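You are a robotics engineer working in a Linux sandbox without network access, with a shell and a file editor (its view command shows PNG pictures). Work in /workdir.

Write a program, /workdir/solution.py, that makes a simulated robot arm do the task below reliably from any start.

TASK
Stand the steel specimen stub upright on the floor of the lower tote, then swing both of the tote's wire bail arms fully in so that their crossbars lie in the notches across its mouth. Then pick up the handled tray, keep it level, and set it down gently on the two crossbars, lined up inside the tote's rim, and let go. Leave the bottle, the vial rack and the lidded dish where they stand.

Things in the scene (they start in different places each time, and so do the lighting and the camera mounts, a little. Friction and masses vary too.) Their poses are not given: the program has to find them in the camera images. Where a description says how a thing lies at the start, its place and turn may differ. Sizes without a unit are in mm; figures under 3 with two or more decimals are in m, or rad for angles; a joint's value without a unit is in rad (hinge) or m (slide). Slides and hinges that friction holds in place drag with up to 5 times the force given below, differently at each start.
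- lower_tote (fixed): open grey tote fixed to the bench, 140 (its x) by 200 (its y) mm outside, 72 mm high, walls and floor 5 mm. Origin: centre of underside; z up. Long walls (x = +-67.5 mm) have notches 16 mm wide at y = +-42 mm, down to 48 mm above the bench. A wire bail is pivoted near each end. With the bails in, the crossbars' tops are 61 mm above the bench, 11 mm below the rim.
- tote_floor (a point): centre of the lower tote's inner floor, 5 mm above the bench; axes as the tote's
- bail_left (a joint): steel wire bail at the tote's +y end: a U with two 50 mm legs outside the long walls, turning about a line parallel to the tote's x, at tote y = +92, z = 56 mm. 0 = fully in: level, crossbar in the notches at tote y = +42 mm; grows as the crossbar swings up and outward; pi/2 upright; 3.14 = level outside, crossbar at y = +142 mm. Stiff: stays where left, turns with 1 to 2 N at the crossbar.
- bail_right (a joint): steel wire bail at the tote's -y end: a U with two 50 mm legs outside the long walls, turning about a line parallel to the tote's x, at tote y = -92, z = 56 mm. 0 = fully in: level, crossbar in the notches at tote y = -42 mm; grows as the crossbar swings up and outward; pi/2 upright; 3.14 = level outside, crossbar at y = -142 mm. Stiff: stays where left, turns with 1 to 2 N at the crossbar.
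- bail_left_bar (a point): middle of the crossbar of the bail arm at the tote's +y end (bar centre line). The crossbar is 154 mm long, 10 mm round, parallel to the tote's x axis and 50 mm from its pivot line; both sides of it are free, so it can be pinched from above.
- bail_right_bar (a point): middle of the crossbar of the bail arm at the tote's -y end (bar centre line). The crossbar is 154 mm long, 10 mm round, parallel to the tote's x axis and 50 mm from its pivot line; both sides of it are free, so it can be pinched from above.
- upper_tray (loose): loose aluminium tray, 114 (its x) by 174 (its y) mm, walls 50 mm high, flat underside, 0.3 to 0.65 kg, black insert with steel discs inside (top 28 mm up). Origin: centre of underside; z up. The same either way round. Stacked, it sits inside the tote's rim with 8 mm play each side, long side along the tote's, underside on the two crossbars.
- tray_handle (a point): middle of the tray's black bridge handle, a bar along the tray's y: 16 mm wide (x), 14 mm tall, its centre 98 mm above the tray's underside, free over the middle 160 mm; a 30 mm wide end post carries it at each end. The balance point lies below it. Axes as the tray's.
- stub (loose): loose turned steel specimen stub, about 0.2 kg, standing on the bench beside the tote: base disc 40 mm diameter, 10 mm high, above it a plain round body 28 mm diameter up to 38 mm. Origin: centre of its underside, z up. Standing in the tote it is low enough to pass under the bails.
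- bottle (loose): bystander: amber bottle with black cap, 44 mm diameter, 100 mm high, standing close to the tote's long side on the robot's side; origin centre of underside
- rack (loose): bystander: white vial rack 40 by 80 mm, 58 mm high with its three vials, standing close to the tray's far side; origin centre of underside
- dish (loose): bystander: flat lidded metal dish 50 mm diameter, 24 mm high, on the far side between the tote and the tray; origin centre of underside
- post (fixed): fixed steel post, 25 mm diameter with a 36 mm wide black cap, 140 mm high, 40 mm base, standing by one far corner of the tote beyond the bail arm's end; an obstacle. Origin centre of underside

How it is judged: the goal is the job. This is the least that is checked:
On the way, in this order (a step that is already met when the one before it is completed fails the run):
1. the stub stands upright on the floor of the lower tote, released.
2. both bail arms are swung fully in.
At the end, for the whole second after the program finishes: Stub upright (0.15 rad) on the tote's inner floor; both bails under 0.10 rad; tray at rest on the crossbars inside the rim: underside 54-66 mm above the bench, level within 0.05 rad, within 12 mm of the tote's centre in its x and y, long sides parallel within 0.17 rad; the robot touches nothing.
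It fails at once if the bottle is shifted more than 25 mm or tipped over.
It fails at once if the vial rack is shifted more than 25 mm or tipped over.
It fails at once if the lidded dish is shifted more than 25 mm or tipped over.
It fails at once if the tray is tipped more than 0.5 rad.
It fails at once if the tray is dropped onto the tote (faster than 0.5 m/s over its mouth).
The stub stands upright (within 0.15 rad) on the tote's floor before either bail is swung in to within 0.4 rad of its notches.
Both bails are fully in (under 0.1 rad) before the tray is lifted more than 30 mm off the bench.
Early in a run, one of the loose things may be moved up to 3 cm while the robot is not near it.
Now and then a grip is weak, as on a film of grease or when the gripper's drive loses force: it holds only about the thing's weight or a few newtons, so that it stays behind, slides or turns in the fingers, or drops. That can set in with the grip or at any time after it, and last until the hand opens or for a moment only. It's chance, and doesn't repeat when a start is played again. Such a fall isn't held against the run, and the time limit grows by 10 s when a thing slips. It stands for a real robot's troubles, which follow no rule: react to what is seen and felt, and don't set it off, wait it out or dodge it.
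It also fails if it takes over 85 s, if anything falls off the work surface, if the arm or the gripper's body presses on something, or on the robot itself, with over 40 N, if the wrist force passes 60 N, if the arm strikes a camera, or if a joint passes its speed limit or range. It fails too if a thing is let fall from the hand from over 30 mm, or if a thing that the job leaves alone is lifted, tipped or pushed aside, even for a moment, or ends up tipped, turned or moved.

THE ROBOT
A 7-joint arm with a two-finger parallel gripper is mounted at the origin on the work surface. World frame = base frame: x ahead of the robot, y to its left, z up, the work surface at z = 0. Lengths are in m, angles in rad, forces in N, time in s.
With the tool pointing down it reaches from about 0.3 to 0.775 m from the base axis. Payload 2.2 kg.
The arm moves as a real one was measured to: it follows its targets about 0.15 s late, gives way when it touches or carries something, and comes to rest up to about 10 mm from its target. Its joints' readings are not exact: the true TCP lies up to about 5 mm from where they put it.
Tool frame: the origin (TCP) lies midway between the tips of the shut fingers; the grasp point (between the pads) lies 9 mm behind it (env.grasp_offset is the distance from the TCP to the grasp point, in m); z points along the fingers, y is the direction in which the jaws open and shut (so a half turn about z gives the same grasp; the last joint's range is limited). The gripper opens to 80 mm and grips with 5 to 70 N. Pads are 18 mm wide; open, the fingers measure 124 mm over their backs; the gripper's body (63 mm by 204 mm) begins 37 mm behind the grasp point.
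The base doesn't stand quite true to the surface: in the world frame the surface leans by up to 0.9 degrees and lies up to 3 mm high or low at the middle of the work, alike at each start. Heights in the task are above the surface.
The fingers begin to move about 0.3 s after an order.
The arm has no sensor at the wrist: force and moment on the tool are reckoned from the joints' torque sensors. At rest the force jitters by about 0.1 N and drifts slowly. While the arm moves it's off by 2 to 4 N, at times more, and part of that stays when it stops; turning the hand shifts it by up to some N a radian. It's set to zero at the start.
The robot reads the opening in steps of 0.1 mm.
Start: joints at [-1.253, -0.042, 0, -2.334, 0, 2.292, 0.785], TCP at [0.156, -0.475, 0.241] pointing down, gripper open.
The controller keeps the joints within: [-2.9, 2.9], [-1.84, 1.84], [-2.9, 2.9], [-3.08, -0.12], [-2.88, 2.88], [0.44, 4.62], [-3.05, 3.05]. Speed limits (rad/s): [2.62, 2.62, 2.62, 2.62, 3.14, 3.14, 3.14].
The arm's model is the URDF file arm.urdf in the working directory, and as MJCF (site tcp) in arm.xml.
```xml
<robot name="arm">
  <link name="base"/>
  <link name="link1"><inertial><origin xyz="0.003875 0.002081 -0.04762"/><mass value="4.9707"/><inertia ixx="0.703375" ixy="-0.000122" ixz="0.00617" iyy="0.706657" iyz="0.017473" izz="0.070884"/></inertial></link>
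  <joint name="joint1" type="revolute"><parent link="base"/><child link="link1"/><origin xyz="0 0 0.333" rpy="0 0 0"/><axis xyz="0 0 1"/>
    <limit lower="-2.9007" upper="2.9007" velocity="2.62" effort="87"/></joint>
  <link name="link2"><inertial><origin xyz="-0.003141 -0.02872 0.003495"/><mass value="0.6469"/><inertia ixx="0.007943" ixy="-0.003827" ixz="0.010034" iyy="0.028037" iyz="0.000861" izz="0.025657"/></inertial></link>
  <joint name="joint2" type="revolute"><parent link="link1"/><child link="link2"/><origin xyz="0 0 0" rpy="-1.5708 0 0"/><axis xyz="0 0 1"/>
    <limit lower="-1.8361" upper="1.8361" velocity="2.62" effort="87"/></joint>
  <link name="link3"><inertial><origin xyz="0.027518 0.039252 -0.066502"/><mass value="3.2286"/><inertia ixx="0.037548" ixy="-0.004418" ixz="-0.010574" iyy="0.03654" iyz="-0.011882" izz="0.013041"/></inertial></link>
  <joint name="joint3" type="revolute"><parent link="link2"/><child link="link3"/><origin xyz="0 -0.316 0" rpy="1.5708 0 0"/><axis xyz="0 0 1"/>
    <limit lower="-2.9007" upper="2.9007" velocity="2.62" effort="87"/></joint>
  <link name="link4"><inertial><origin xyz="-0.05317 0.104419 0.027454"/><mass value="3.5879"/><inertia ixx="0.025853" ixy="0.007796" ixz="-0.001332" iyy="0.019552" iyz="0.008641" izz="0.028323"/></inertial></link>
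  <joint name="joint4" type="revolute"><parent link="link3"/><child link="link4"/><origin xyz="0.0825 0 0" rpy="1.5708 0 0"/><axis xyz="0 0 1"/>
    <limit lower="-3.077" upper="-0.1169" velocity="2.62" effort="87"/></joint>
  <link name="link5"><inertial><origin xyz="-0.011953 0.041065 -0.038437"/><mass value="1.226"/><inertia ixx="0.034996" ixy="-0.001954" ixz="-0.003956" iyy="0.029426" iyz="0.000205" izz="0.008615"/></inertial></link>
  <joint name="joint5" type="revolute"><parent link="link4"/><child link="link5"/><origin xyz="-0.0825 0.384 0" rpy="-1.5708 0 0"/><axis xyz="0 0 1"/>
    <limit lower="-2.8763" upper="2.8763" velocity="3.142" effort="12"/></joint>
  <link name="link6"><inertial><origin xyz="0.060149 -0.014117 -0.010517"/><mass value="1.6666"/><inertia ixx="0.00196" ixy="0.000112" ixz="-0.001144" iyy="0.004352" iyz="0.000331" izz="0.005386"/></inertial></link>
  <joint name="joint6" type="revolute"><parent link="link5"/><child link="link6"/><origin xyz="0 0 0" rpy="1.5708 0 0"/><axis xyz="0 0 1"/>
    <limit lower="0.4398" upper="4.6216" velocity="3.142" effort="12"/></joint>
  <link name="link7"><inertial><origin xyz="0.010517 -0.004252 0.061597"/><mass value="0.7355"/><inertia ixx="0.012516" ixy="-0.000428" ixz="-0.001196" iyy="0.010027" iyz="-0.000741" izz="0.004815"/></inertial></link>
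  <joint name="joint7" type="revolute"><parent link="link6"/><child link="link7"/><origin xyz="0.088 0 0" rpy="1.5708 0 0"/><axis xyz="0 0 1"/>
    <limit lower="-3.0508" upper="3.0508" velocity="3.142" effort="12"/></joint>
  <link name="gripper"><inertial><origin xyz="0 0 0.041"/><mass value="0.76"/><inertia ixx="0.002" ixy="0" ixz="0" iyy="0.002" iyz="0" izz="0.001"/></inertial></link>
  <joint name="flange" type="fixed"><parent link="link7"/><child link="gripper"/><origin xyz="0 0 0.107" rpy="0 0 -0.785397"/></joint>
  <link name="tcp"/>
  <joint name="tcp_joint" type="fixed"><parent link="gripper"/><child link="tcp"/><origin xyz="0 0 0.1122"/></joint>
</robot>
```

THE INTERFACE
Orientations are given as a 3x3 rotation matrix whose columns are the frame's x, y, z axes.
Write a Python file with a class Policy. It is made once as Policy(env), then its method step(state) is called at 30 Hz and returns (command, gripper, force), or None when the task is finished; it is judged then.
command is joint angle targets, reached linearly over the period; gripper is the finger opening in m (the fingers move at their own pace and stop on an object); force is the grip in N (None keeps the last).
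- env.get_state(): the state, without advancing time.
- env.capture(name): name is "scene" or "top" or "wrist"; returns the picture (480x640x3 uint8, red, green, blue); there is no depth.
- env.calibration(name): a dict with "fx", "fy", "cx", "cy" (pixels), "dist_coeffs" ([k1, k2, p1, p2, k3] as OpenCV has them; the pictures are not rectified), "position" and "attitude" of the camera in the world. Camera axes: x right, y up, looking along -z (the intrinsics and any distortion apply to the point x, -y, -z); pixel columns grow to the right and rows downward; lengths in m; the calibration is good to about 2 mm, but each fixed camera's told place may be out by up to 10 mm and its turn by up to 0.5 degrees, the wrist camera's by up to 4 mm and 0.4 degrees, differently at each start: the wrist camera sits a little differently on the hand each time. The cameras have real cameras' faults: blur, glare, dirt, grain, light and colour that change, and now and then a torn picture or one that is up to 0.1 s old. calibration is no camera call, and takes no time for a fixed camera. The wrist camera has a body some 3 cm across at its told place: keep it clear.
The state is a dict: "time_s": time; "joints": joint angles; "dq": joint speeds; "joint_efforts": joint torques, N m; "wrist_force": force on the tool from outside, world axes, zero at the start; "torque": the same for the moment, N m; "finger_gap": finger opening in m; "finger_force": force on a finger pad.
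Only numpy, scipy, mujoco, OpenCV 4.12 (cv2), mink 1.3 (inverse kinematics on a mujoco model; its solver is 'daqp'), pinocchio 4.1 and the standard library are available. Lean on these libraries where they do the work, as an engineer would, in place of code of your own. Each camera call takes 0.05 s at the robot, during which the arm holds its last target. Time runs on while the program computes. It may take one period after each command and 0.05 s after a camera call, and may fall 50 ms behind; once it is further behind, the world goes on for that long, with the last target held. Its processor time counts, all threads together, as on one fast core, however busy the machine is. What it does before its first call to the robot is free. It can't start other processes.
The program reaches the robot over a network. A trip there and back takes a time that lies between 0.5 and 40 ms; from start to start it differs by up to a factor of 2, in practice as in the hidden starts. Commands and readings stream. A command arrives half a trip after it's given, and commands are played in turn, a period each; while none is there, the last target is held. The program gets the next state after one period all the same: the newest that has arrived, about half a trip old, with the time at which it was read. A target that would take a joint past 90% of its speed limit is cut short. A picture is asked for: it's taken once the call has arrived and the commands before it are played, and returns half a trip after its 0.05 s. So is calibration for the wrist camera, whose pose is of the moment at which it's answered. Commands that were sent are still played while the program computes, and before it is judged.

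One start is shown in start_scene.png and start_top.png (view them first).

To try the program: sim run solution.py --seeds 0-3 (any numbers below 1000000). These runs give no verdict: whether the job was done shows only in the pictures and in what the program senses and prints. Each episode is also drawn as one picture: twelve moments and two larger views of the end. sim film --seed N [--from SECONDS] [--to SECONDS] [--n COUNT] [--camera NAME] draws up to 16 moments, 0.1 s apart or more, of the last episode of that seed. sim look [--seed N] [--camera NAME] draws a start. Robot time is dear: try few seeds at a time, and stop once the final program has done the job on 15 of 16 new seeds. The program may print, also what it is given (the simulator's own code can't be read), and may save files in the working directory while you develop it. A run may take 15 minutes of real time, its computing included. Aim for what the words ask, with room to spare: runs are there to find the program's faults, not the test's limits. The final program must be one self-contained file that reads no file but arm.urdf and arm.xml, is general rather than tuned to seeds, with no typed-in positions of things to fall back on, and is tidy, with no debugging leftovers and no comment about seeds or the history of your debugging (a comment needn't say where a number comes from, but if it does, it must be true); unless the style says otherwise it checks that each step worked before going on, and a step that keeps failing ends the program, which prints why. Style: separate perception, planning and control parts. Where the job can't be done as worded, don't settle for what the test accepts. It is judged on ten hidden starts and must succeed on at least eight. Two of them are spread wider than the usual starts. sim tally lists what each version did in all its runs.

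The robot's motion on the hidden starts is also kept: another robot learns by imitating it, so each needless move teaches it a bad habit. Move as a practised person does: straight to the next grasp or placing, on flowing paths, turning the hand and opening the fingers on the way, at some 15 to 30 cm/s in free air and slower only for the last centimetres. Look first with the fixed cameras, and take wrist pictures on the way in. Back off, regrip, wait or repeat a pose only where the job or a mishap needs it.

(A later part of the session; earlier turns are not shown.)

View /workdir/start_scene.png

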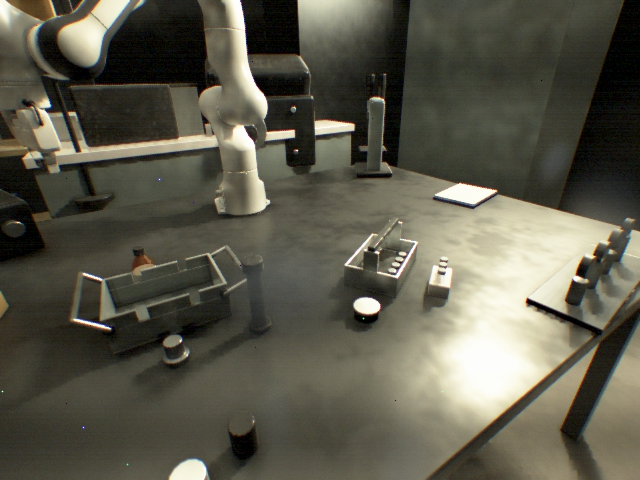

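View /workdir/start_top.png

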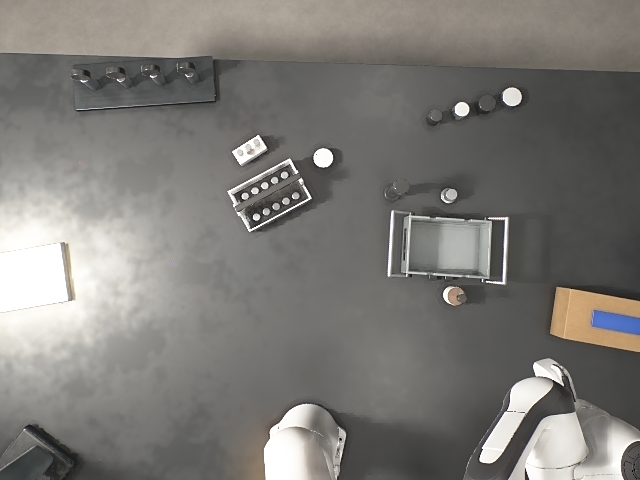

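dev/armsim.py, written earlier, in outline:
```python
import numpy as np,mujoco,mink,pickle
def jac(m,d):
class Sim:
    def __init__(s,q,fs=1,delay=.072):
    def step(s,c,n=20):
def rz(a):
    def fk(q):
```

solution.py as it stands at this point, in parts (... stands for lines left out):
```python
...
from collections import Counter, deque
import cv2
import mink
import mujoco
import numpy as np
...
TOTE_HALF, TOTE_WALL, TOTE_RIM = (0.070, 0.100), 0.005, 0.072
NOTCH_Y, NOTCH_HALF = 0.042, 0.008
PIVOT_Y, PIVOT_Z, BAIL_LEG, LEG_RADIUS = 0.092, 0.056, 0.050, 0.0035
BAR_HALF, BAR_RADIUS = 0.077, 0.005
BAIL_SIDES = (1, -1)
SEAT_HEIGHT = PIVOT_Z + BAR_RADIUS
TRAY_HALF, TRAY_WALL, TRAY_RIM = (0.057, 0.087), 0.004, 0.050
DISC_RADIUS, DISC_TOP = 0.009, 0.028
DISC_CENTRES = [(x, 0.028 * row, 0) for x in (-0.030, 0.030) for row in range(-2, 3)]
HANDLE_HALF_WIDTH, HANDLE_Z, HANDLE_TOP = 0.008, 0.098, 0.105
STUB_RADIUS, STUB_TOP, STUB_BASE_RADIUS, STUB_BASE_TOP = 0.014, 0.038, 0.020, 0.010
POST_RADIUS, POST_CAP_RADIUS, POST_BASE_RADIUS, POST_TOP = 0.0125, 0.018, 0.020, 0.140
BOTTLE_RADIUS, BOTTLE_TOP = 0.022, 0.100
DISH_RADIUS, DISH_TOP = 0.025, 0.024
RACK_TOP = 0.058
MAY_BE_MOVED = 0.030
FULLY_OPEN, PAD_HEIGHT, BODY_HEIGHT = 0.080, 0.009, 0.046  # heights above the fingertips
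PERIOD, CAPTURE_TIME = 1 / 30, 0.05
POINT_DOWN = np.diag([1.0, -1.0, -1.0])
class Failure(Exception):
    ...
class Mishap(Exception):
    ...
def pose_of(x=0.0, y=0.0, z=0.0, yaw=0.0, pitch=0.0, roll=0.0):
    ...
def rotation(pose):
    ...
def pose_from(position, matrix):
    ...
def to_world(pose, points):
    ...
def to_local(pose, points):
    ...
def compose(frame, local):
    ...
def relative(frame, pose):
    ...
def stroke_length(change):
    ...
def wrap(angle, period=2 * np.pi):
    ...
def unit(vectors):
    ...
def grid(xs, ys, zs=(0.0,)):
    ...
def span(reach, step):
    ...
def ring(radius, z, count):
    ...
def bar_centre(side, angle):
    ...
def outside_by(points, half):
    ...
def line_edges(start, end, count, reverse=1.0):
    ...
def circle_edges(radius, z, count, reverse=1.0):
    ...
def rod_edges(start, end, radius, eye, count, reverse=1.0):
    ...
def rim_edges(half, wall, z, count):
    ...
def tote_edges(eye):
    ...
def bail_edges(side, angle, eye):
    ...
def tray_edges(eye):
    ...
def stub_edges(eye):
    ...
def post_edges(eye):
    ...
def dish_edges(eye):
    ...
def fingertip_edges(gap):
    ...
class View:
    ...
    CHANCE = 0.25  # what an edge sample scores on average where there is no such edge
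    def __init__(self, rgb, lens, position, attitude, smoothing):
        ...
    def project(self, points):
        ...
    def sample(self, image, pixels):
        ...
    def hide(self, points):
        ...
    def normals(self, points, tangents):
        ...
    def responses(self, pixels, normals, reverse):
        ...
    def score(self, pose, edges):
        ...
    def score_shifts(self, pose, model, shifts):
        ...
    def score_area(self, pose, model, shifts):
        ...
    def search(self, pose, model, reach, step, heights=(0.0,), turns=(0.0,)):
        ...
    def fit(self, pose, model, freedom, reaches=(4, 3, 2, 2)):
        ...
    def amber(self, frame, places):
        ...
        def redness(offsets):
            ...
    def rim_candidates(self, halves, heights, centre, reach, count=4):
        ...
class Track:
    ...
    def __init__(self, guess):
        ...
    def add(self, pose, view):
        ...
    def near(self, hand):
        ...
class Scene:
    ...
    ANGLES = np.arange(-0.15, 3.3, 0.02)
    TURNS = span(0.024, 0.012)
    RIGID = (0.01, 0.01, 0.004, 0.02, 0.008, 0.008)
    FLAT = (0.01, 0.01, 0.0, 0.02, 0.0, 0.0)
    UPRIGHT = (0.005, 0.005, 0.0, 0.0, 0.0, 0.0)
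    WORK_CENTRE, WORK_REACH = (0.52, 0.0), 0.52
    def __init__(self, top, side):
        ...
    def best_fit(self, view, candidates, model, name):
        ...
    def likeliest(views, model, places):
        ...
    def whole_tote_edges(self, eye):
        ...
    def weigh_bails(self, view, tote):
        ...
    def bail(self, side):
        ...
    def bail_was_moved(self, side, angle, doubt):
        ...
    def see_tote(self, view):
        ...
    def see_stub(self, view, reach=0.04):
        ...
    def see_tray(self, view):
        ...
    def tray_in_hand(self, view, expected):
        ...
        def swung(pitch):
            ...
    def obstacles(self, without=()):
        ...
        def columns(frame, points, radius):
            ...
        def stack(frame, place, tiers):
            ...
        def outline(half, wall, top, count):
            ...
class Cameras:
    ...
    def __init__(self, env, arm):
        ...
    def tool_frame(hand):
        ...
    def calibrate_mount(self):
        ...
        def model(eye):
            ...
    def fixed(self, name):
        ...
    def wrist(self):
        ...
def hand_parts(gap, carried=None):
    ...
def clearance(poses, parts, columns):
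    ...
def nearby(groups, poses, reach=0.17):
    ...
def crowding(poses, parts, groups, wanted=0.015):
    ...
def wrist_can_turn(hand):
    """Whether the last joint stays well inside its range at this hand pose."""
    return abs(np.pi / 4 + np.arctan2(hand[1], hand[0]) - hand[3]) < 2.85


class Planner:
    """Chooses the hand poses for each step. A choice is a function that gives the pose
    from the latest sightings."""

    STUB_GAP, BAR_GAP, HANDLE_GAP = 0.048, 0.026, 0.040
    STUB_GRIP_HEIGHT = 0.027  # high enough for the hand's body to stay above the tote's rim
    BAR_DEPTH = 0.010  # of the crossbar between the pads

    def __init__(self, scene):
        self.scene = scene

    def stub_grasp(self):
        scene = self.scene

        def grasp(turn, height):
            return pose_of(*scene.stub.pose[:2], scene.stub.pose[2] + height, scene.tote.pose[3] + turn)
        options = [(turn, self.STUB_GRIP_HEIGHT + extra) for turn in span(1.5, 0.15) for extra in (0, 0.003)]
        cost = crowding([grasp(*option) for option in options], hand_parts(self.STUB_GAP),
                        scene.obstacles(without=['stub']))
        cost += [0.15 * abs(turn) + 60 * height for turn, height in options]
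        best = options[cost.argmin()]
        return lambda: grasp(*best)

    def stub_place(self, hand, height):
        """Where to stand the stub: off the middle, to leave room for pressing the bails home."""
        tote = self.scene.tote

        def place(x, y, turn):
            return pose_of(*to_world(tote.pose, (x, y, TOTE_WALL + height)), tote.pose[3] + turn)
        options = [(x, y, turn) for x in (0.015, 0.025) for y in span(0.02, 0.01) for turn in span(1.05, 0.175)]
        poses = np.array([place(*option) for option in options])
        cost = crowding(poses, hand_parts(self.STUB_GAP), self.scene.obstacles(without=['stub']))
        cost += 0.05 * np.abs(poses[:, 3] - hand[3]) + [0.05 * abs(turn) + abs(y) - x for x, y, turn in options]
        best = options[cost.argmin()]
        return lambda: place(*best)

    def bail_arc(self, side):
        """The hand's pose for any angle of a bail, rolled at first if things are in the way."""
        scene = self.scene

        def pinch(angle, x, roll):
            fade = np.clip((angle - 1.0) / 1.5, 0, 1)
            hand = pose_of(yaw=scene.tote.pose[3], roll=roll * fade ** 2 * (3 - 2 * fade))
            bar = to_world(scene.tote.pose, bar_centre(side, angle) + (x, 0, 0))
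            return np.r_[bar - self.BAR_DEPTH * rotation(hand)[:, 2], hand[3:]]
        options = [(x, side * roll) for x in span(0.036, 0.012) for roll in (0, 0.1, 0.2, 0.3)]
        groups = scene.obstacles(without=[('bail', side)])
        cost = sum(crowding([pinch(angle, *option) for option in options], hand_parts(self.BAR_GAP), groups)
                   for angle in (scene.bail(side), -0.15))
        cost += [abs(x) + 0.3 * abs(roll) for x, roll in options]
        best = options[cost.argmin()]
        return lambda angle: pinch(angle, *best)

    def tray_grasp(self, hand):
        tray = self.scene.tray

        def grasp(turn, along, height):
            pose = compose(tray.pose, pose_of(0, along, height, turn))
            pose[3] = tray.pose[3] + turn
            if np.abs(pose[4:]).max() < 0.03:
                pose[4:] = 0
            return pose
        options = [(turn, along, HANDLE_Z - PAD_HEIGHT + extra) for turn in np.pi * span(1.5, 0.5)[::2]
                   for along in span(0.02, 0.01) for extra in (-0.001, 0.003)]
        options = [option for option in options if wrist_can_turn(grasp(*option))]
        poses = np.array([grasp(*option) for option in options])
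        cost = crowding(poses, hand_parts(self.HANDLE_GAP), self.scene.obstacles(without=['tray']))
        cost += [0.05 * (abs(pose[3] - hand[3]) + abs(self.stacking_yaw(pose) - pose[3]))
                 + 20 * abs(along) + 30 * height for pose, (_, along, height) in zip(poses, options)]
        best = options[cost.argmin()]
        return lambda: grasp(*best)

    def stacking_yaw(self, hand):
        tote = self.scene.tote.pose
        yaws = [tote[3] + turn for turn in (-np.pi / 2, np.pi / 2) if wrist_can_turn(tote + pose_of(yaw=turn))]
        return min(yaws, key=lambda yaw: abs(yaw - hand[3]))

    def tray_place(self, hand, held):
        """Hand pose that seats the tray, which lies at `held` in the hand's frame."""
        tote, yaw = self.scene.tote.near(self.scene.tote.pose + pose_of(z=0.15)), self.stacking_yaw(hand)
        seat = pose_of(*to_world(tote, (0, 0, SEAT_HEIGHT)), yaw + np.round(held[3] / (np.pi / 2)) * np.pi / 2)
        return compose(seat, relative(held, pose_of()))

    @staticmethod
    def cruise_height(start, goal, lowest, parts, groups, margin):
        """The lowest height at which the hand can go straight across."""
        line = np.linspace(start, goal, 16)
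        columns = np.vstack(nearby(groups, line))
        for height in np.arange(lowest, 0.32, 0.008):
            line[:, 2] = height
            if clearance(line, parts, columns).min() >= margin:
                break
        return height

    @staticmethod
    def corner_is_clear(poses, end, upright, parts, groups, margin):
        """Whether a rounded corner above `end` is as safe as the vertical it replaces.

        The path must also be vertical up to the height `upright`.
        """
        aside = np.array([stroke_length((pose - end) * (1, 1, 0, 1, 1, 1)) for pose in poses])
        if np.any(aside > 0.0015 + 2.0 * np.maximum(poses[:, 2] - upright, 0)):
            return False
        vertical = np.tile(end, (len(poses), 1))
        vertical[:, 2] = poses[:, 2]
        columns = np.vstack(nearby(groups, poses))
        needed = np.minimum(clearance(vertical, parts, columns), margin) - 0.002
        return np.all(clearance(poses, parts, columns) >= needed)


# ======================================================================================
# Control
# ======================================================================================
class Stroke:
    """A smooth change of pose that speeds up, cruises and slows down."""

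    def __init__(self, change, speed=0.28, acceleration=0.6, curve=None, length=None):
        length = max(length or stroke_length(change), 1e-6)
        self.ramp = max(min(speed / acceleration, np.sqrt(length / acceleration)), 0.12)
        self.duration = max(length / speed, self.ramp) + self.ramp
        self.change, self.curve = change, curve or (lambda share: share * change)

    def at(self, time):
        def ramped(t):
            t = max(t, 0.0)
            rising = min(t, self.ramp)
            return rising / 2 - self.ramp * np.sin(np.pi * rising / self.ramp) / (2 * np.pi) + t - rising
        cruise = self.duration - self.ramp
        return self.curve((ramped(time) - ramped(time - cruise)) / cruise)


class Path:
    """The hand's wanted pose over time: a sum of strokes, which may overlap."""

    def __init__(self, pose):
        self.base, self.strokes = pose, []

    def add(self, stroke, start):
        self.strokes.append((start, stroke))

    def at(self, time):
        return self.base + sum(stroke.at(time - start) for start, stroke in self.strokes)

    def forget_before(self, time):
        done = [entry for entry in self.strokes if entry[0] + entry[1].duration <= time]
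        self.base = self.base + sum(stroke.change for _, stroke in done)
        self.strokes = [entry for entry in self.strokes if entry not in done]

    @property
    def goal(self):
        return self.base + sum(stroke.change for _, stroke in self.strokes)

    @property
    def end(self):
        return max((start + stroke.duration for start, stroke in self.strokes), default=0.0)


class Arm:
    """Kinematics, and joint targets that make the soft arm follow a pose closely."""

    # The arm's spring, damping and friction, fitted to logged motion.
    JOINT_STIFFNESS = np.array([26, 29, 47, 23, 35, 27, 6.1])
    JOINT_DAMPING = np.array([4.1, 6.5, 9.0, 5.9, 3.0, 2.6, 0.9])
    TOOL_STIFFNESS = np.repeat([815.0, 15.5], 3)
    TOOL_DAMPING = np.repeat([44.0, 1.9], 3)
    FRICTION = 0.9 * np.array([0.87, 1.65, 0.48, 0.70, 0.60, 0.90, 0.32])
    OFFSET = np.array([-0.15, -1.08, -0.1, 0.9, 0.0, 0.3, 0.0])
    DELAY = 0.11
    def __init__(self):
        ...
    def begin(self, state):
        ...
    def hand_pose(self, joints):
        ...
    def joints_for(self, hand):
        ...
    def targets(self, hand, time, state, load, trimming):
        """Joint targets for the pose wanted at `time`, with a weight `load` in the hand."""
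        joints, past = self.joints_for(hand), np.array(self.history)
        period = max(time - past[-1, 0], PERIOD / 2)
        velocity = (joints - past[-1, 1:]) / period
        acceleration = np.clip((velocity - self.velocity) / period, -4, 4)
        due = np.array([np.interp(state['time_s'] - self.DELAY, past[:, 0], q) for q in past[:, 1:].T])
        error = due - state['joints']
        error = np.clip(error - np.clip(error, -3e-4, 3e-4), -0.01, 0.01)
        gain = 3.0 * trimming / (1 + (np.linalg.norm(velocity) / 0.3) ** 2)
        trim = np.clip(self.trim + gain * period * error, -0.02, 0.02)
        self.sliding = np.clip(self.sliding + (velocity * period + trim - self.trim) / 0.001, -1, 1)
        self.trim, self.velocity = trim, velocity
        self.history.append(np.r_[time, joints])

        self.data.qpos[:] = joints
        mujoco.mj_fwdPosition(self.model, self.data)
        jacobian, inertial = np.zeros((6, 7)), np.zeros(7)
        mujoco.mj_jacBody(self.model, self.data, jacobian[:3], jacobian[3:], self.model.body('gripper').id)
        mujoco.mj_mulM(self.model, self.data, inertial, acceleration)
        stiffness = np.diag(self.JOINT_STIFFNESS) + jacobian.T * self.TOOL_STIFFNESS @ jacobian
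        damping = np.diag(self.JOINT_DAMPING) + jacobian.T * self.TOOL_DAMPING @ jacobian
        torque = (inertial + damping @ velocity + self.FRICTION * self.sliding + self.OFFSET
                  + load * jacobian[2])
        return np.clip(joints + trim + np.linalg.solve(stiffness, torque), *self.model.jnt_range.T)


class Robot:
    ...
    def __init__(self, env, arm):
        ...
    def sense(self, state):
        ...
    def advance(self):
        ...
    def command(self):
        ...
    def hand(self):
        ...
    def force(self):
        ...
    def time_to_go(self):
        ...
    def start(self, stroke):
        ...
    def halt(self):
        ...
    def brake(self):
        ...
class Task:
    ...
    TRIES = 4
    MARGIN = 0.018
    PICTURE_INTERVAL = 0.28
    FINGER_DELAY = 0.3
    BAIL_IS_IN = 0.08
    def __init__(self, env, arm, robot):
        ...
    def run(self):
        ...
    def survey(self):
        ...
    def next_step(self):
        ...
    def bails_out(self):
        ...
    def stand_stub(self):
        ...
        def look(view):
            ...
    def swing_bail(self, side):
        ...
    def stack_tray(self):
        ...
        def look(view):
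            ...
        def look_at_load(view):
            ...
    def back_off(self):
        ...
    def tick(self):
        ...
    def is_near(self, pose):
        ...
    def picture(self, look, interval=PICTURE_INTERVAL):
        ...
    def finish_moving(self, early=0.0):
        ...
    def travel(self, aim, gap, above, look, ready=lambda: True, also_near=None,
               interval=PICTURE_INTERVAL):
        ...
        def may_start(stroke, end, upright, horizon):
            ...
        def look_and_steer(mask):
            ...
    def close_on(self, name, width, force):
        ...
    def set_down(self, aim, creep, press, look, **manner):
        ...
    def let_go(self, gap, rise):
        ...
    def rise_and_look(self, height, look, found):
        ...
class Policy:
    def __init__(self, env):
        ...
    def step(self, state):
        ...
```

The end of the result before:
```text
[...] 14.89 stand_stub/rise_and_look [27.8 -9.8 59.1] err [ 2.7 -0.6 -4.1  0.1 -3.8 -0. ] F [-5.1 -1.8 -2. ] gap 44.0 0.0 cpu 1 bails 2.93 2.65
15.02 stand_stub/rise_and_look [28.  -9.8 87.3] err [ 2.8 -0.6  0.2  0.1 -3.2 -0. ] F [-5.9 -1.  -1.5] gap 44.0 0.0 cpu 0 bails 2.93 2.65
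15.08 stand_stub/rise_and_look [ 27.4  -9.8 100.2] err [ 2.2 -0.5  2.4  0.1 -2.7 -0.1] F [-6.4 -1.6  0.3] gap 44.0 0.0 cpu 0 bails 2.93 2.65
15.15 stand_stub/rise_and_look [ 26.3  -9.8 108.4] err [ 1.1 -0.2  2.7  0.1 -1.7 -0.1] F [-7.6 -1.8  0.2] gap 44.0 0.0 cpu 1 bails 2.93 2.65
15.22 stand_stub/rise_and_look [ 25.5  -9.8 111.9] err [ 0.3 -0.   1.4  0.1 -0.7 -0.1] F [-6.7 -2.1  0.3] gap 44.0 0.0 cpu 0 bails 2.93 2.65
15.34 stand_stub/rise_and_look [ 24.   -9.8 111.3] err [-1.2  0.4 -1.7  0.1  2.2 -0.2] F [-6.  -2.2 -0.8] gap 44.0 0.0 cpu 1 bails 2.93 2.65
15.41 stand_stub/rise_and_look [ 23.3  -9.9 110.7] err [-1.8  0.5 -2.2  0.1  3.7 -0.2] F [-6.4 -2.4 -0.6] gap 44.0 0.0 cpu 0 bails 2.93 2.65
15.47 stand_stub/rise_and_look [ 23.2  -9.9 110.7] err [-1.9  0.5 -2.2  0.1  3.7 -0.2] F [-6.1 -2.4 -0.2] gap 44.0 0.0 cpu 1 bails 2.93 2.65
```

```bash
cd /workdir; cp data/run_530_-115.pkl data/first.pkl; cat > dev/tune.py <<'E'
import sys;sys.path.insert(0,'dev')
import armsim,pickle,numpy as np
src=open('solution.py').read()
L=pickle.load(open('data/first.pkl','rb'));S=L['steps']
def replay():
    G={};exec(src,G);arm=G['Arm']()
    i0=[i for i,s in enumerate(S) if s['t']>11.8][0];sim=armsim.Sim(S[i0]['st']['joints']);sim.C=[S[i0-1]['cmd'][0]];E=[]
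    for i in range(i0,i0+50):
        E.append(arm.hand_pose(sim.d.qpos)[:3]-arm.hand_pose(S[i]['st']['joints'])[:3]);sim.step(S[i]['cmd'][0],round((S[i+1]['st']['time_s']-S[i]['st']['time_s'])*600))
    print('replay',np.array(E)[::5].T*1e3)
replay()
def trial(edits,acc=.6,fs=1,delay=.072):
    s=src
    for a,b in edits: assert a in s,a;s=s.replace(a,b)
    G={};exec(s,G);arm=G['Arm']();St,P,po=G['Stroke'],G['Path'],G['pose_of']
    q0=S[[i for i,s in enumerate(S) if s['t']>11.8][0]]['st']['joints'];arm.begin({'joints':q0,'time_s':0});p=P(arm.hand_pose(q0));sim=armsim.Sim(q0,fs,delay);t=.5
    for d in(po(x=-.11),po(y=-.11),po(y=.2,yaw=.5),po(y=.3,x=.05,yaw=-.5)):
        p.add(St(po(z=.1),.22,acc*.8),t);p.add(St(d,.28,acc),t+.3);t=p.end-.4;p.add(St(po(z=-.1),.16,acc*.6),t);t=p.end+.5
    E=[];end=[];n=0
    while sim.d.time<t:
        n+=1;tt=sim.d.time;st={'joints':sim.d.qpos.copy(),'time_s':tt};e=np.linalg.norm((arm.hand_pose(st['joints'])-p.at(tt-arm.DELAY))[:3]);E.append(e)
        if p.at(tt-.11)[2]<p.base[2]+.02:end.append(e)
        pic=n%9==0 and p.at(tt)[2]>p.base[2]+.04;tt+=pic/30
        sim.step(arm.targets(p.at(tt),tt,st,0,True),56 if pic else 20)
    return np.array([np.mean(E),np.max(E),np.mean(end),np.max(end)])*1e3
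lead=("return np.clip(joints + trim","return np.clip(joints - 0.5*period*velocity + trim")
def I(k):return("torque = (inertial +",f"torque = ({k}*inertial +")
def D(k):return("DELAY = 0.11",f"DELAY = {k}")
for name,ed,acc in[('base',[],.6),('base .4',[],.4),('I1.3',[I(1.3)],.4),('I1.6',[I(1.6)],.4),('I2',[I(2)],.4),('I1.6 .6',[I(1.6)],.6),('I1.6 D.1',[I(1.6),D(.1)],.4),('I1.6 g1.5',[I(1.6),('3.0 * trimming','1.5*trimming')],.4)]:
    print(name,[trial(ed,acc,fs,dl) for fs,dl in((1,.072),(.85,.06),(1.15,.085))])
E
python dev/tune.py
```

```text
replay [[ 0.  -0.   0.5 -2.1 -5.9 -1.3  3.1  2.   0.8  0.2]
 [ 0.   0.5  0.5  0.7  0.9  0.5 -0.2 -0.1  0.2  0.4]
 [ 0.  -0.1  4.5  8.7 -0.3  2.4 -4.  -0.4  3.7  3.3]]
base [array([1.6, 4.9, 0.8, 2.4]), array([2.7, 8.1, 1.1, 3.6]), array([2.1, 6. , 1. , 5.6])]
base .4 [array([1.4, 4.1, 0.8, 2.2]), array([2.4, 7.1, 1. , 3.7]), array([1.7, 5.3, 0.9, 5.2])]
I1.3 [array([1.4, 4.2, 1. , 1.8]), array([2.5, 6.9, 1.2, 4. ]), array([1.8, 4.2, 1.4, 4.2])]
I1.6 [array([2. , 4.9, 1.7, 3.2]), array([3. , 7.6, 1.8, 5. ]), array([2.2, 3.9, 2.1, 3.7])]
I2 [array([3.1, 7.2, 2.5, 5.2]), array([3.8, 9.6, 2.5, 6.6]), array([2.9, 6.1, 2.8, 6. ])]
I1.6 .6 [array([2.5, 6.1, 1.9, 3.9]), array([3.7, 9. , 2. , 6. ]), array([2.5, 5.2, 2.4, 4.1])]
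I1.6 D.1 [array([1.7, 3.6, 1.6, 2.9]), array([2.2, 5.2, 1.5, 3.6]), array([2.7, 6.4, 2.2, 4.1])]
I1.6 g1.5 [array([1.9, 5.4, 1.3, 2.8]), array([2.8, 7.6, 1.3, 4.6]), array([2.1, 4.9, 1.8, 3.7])]
```

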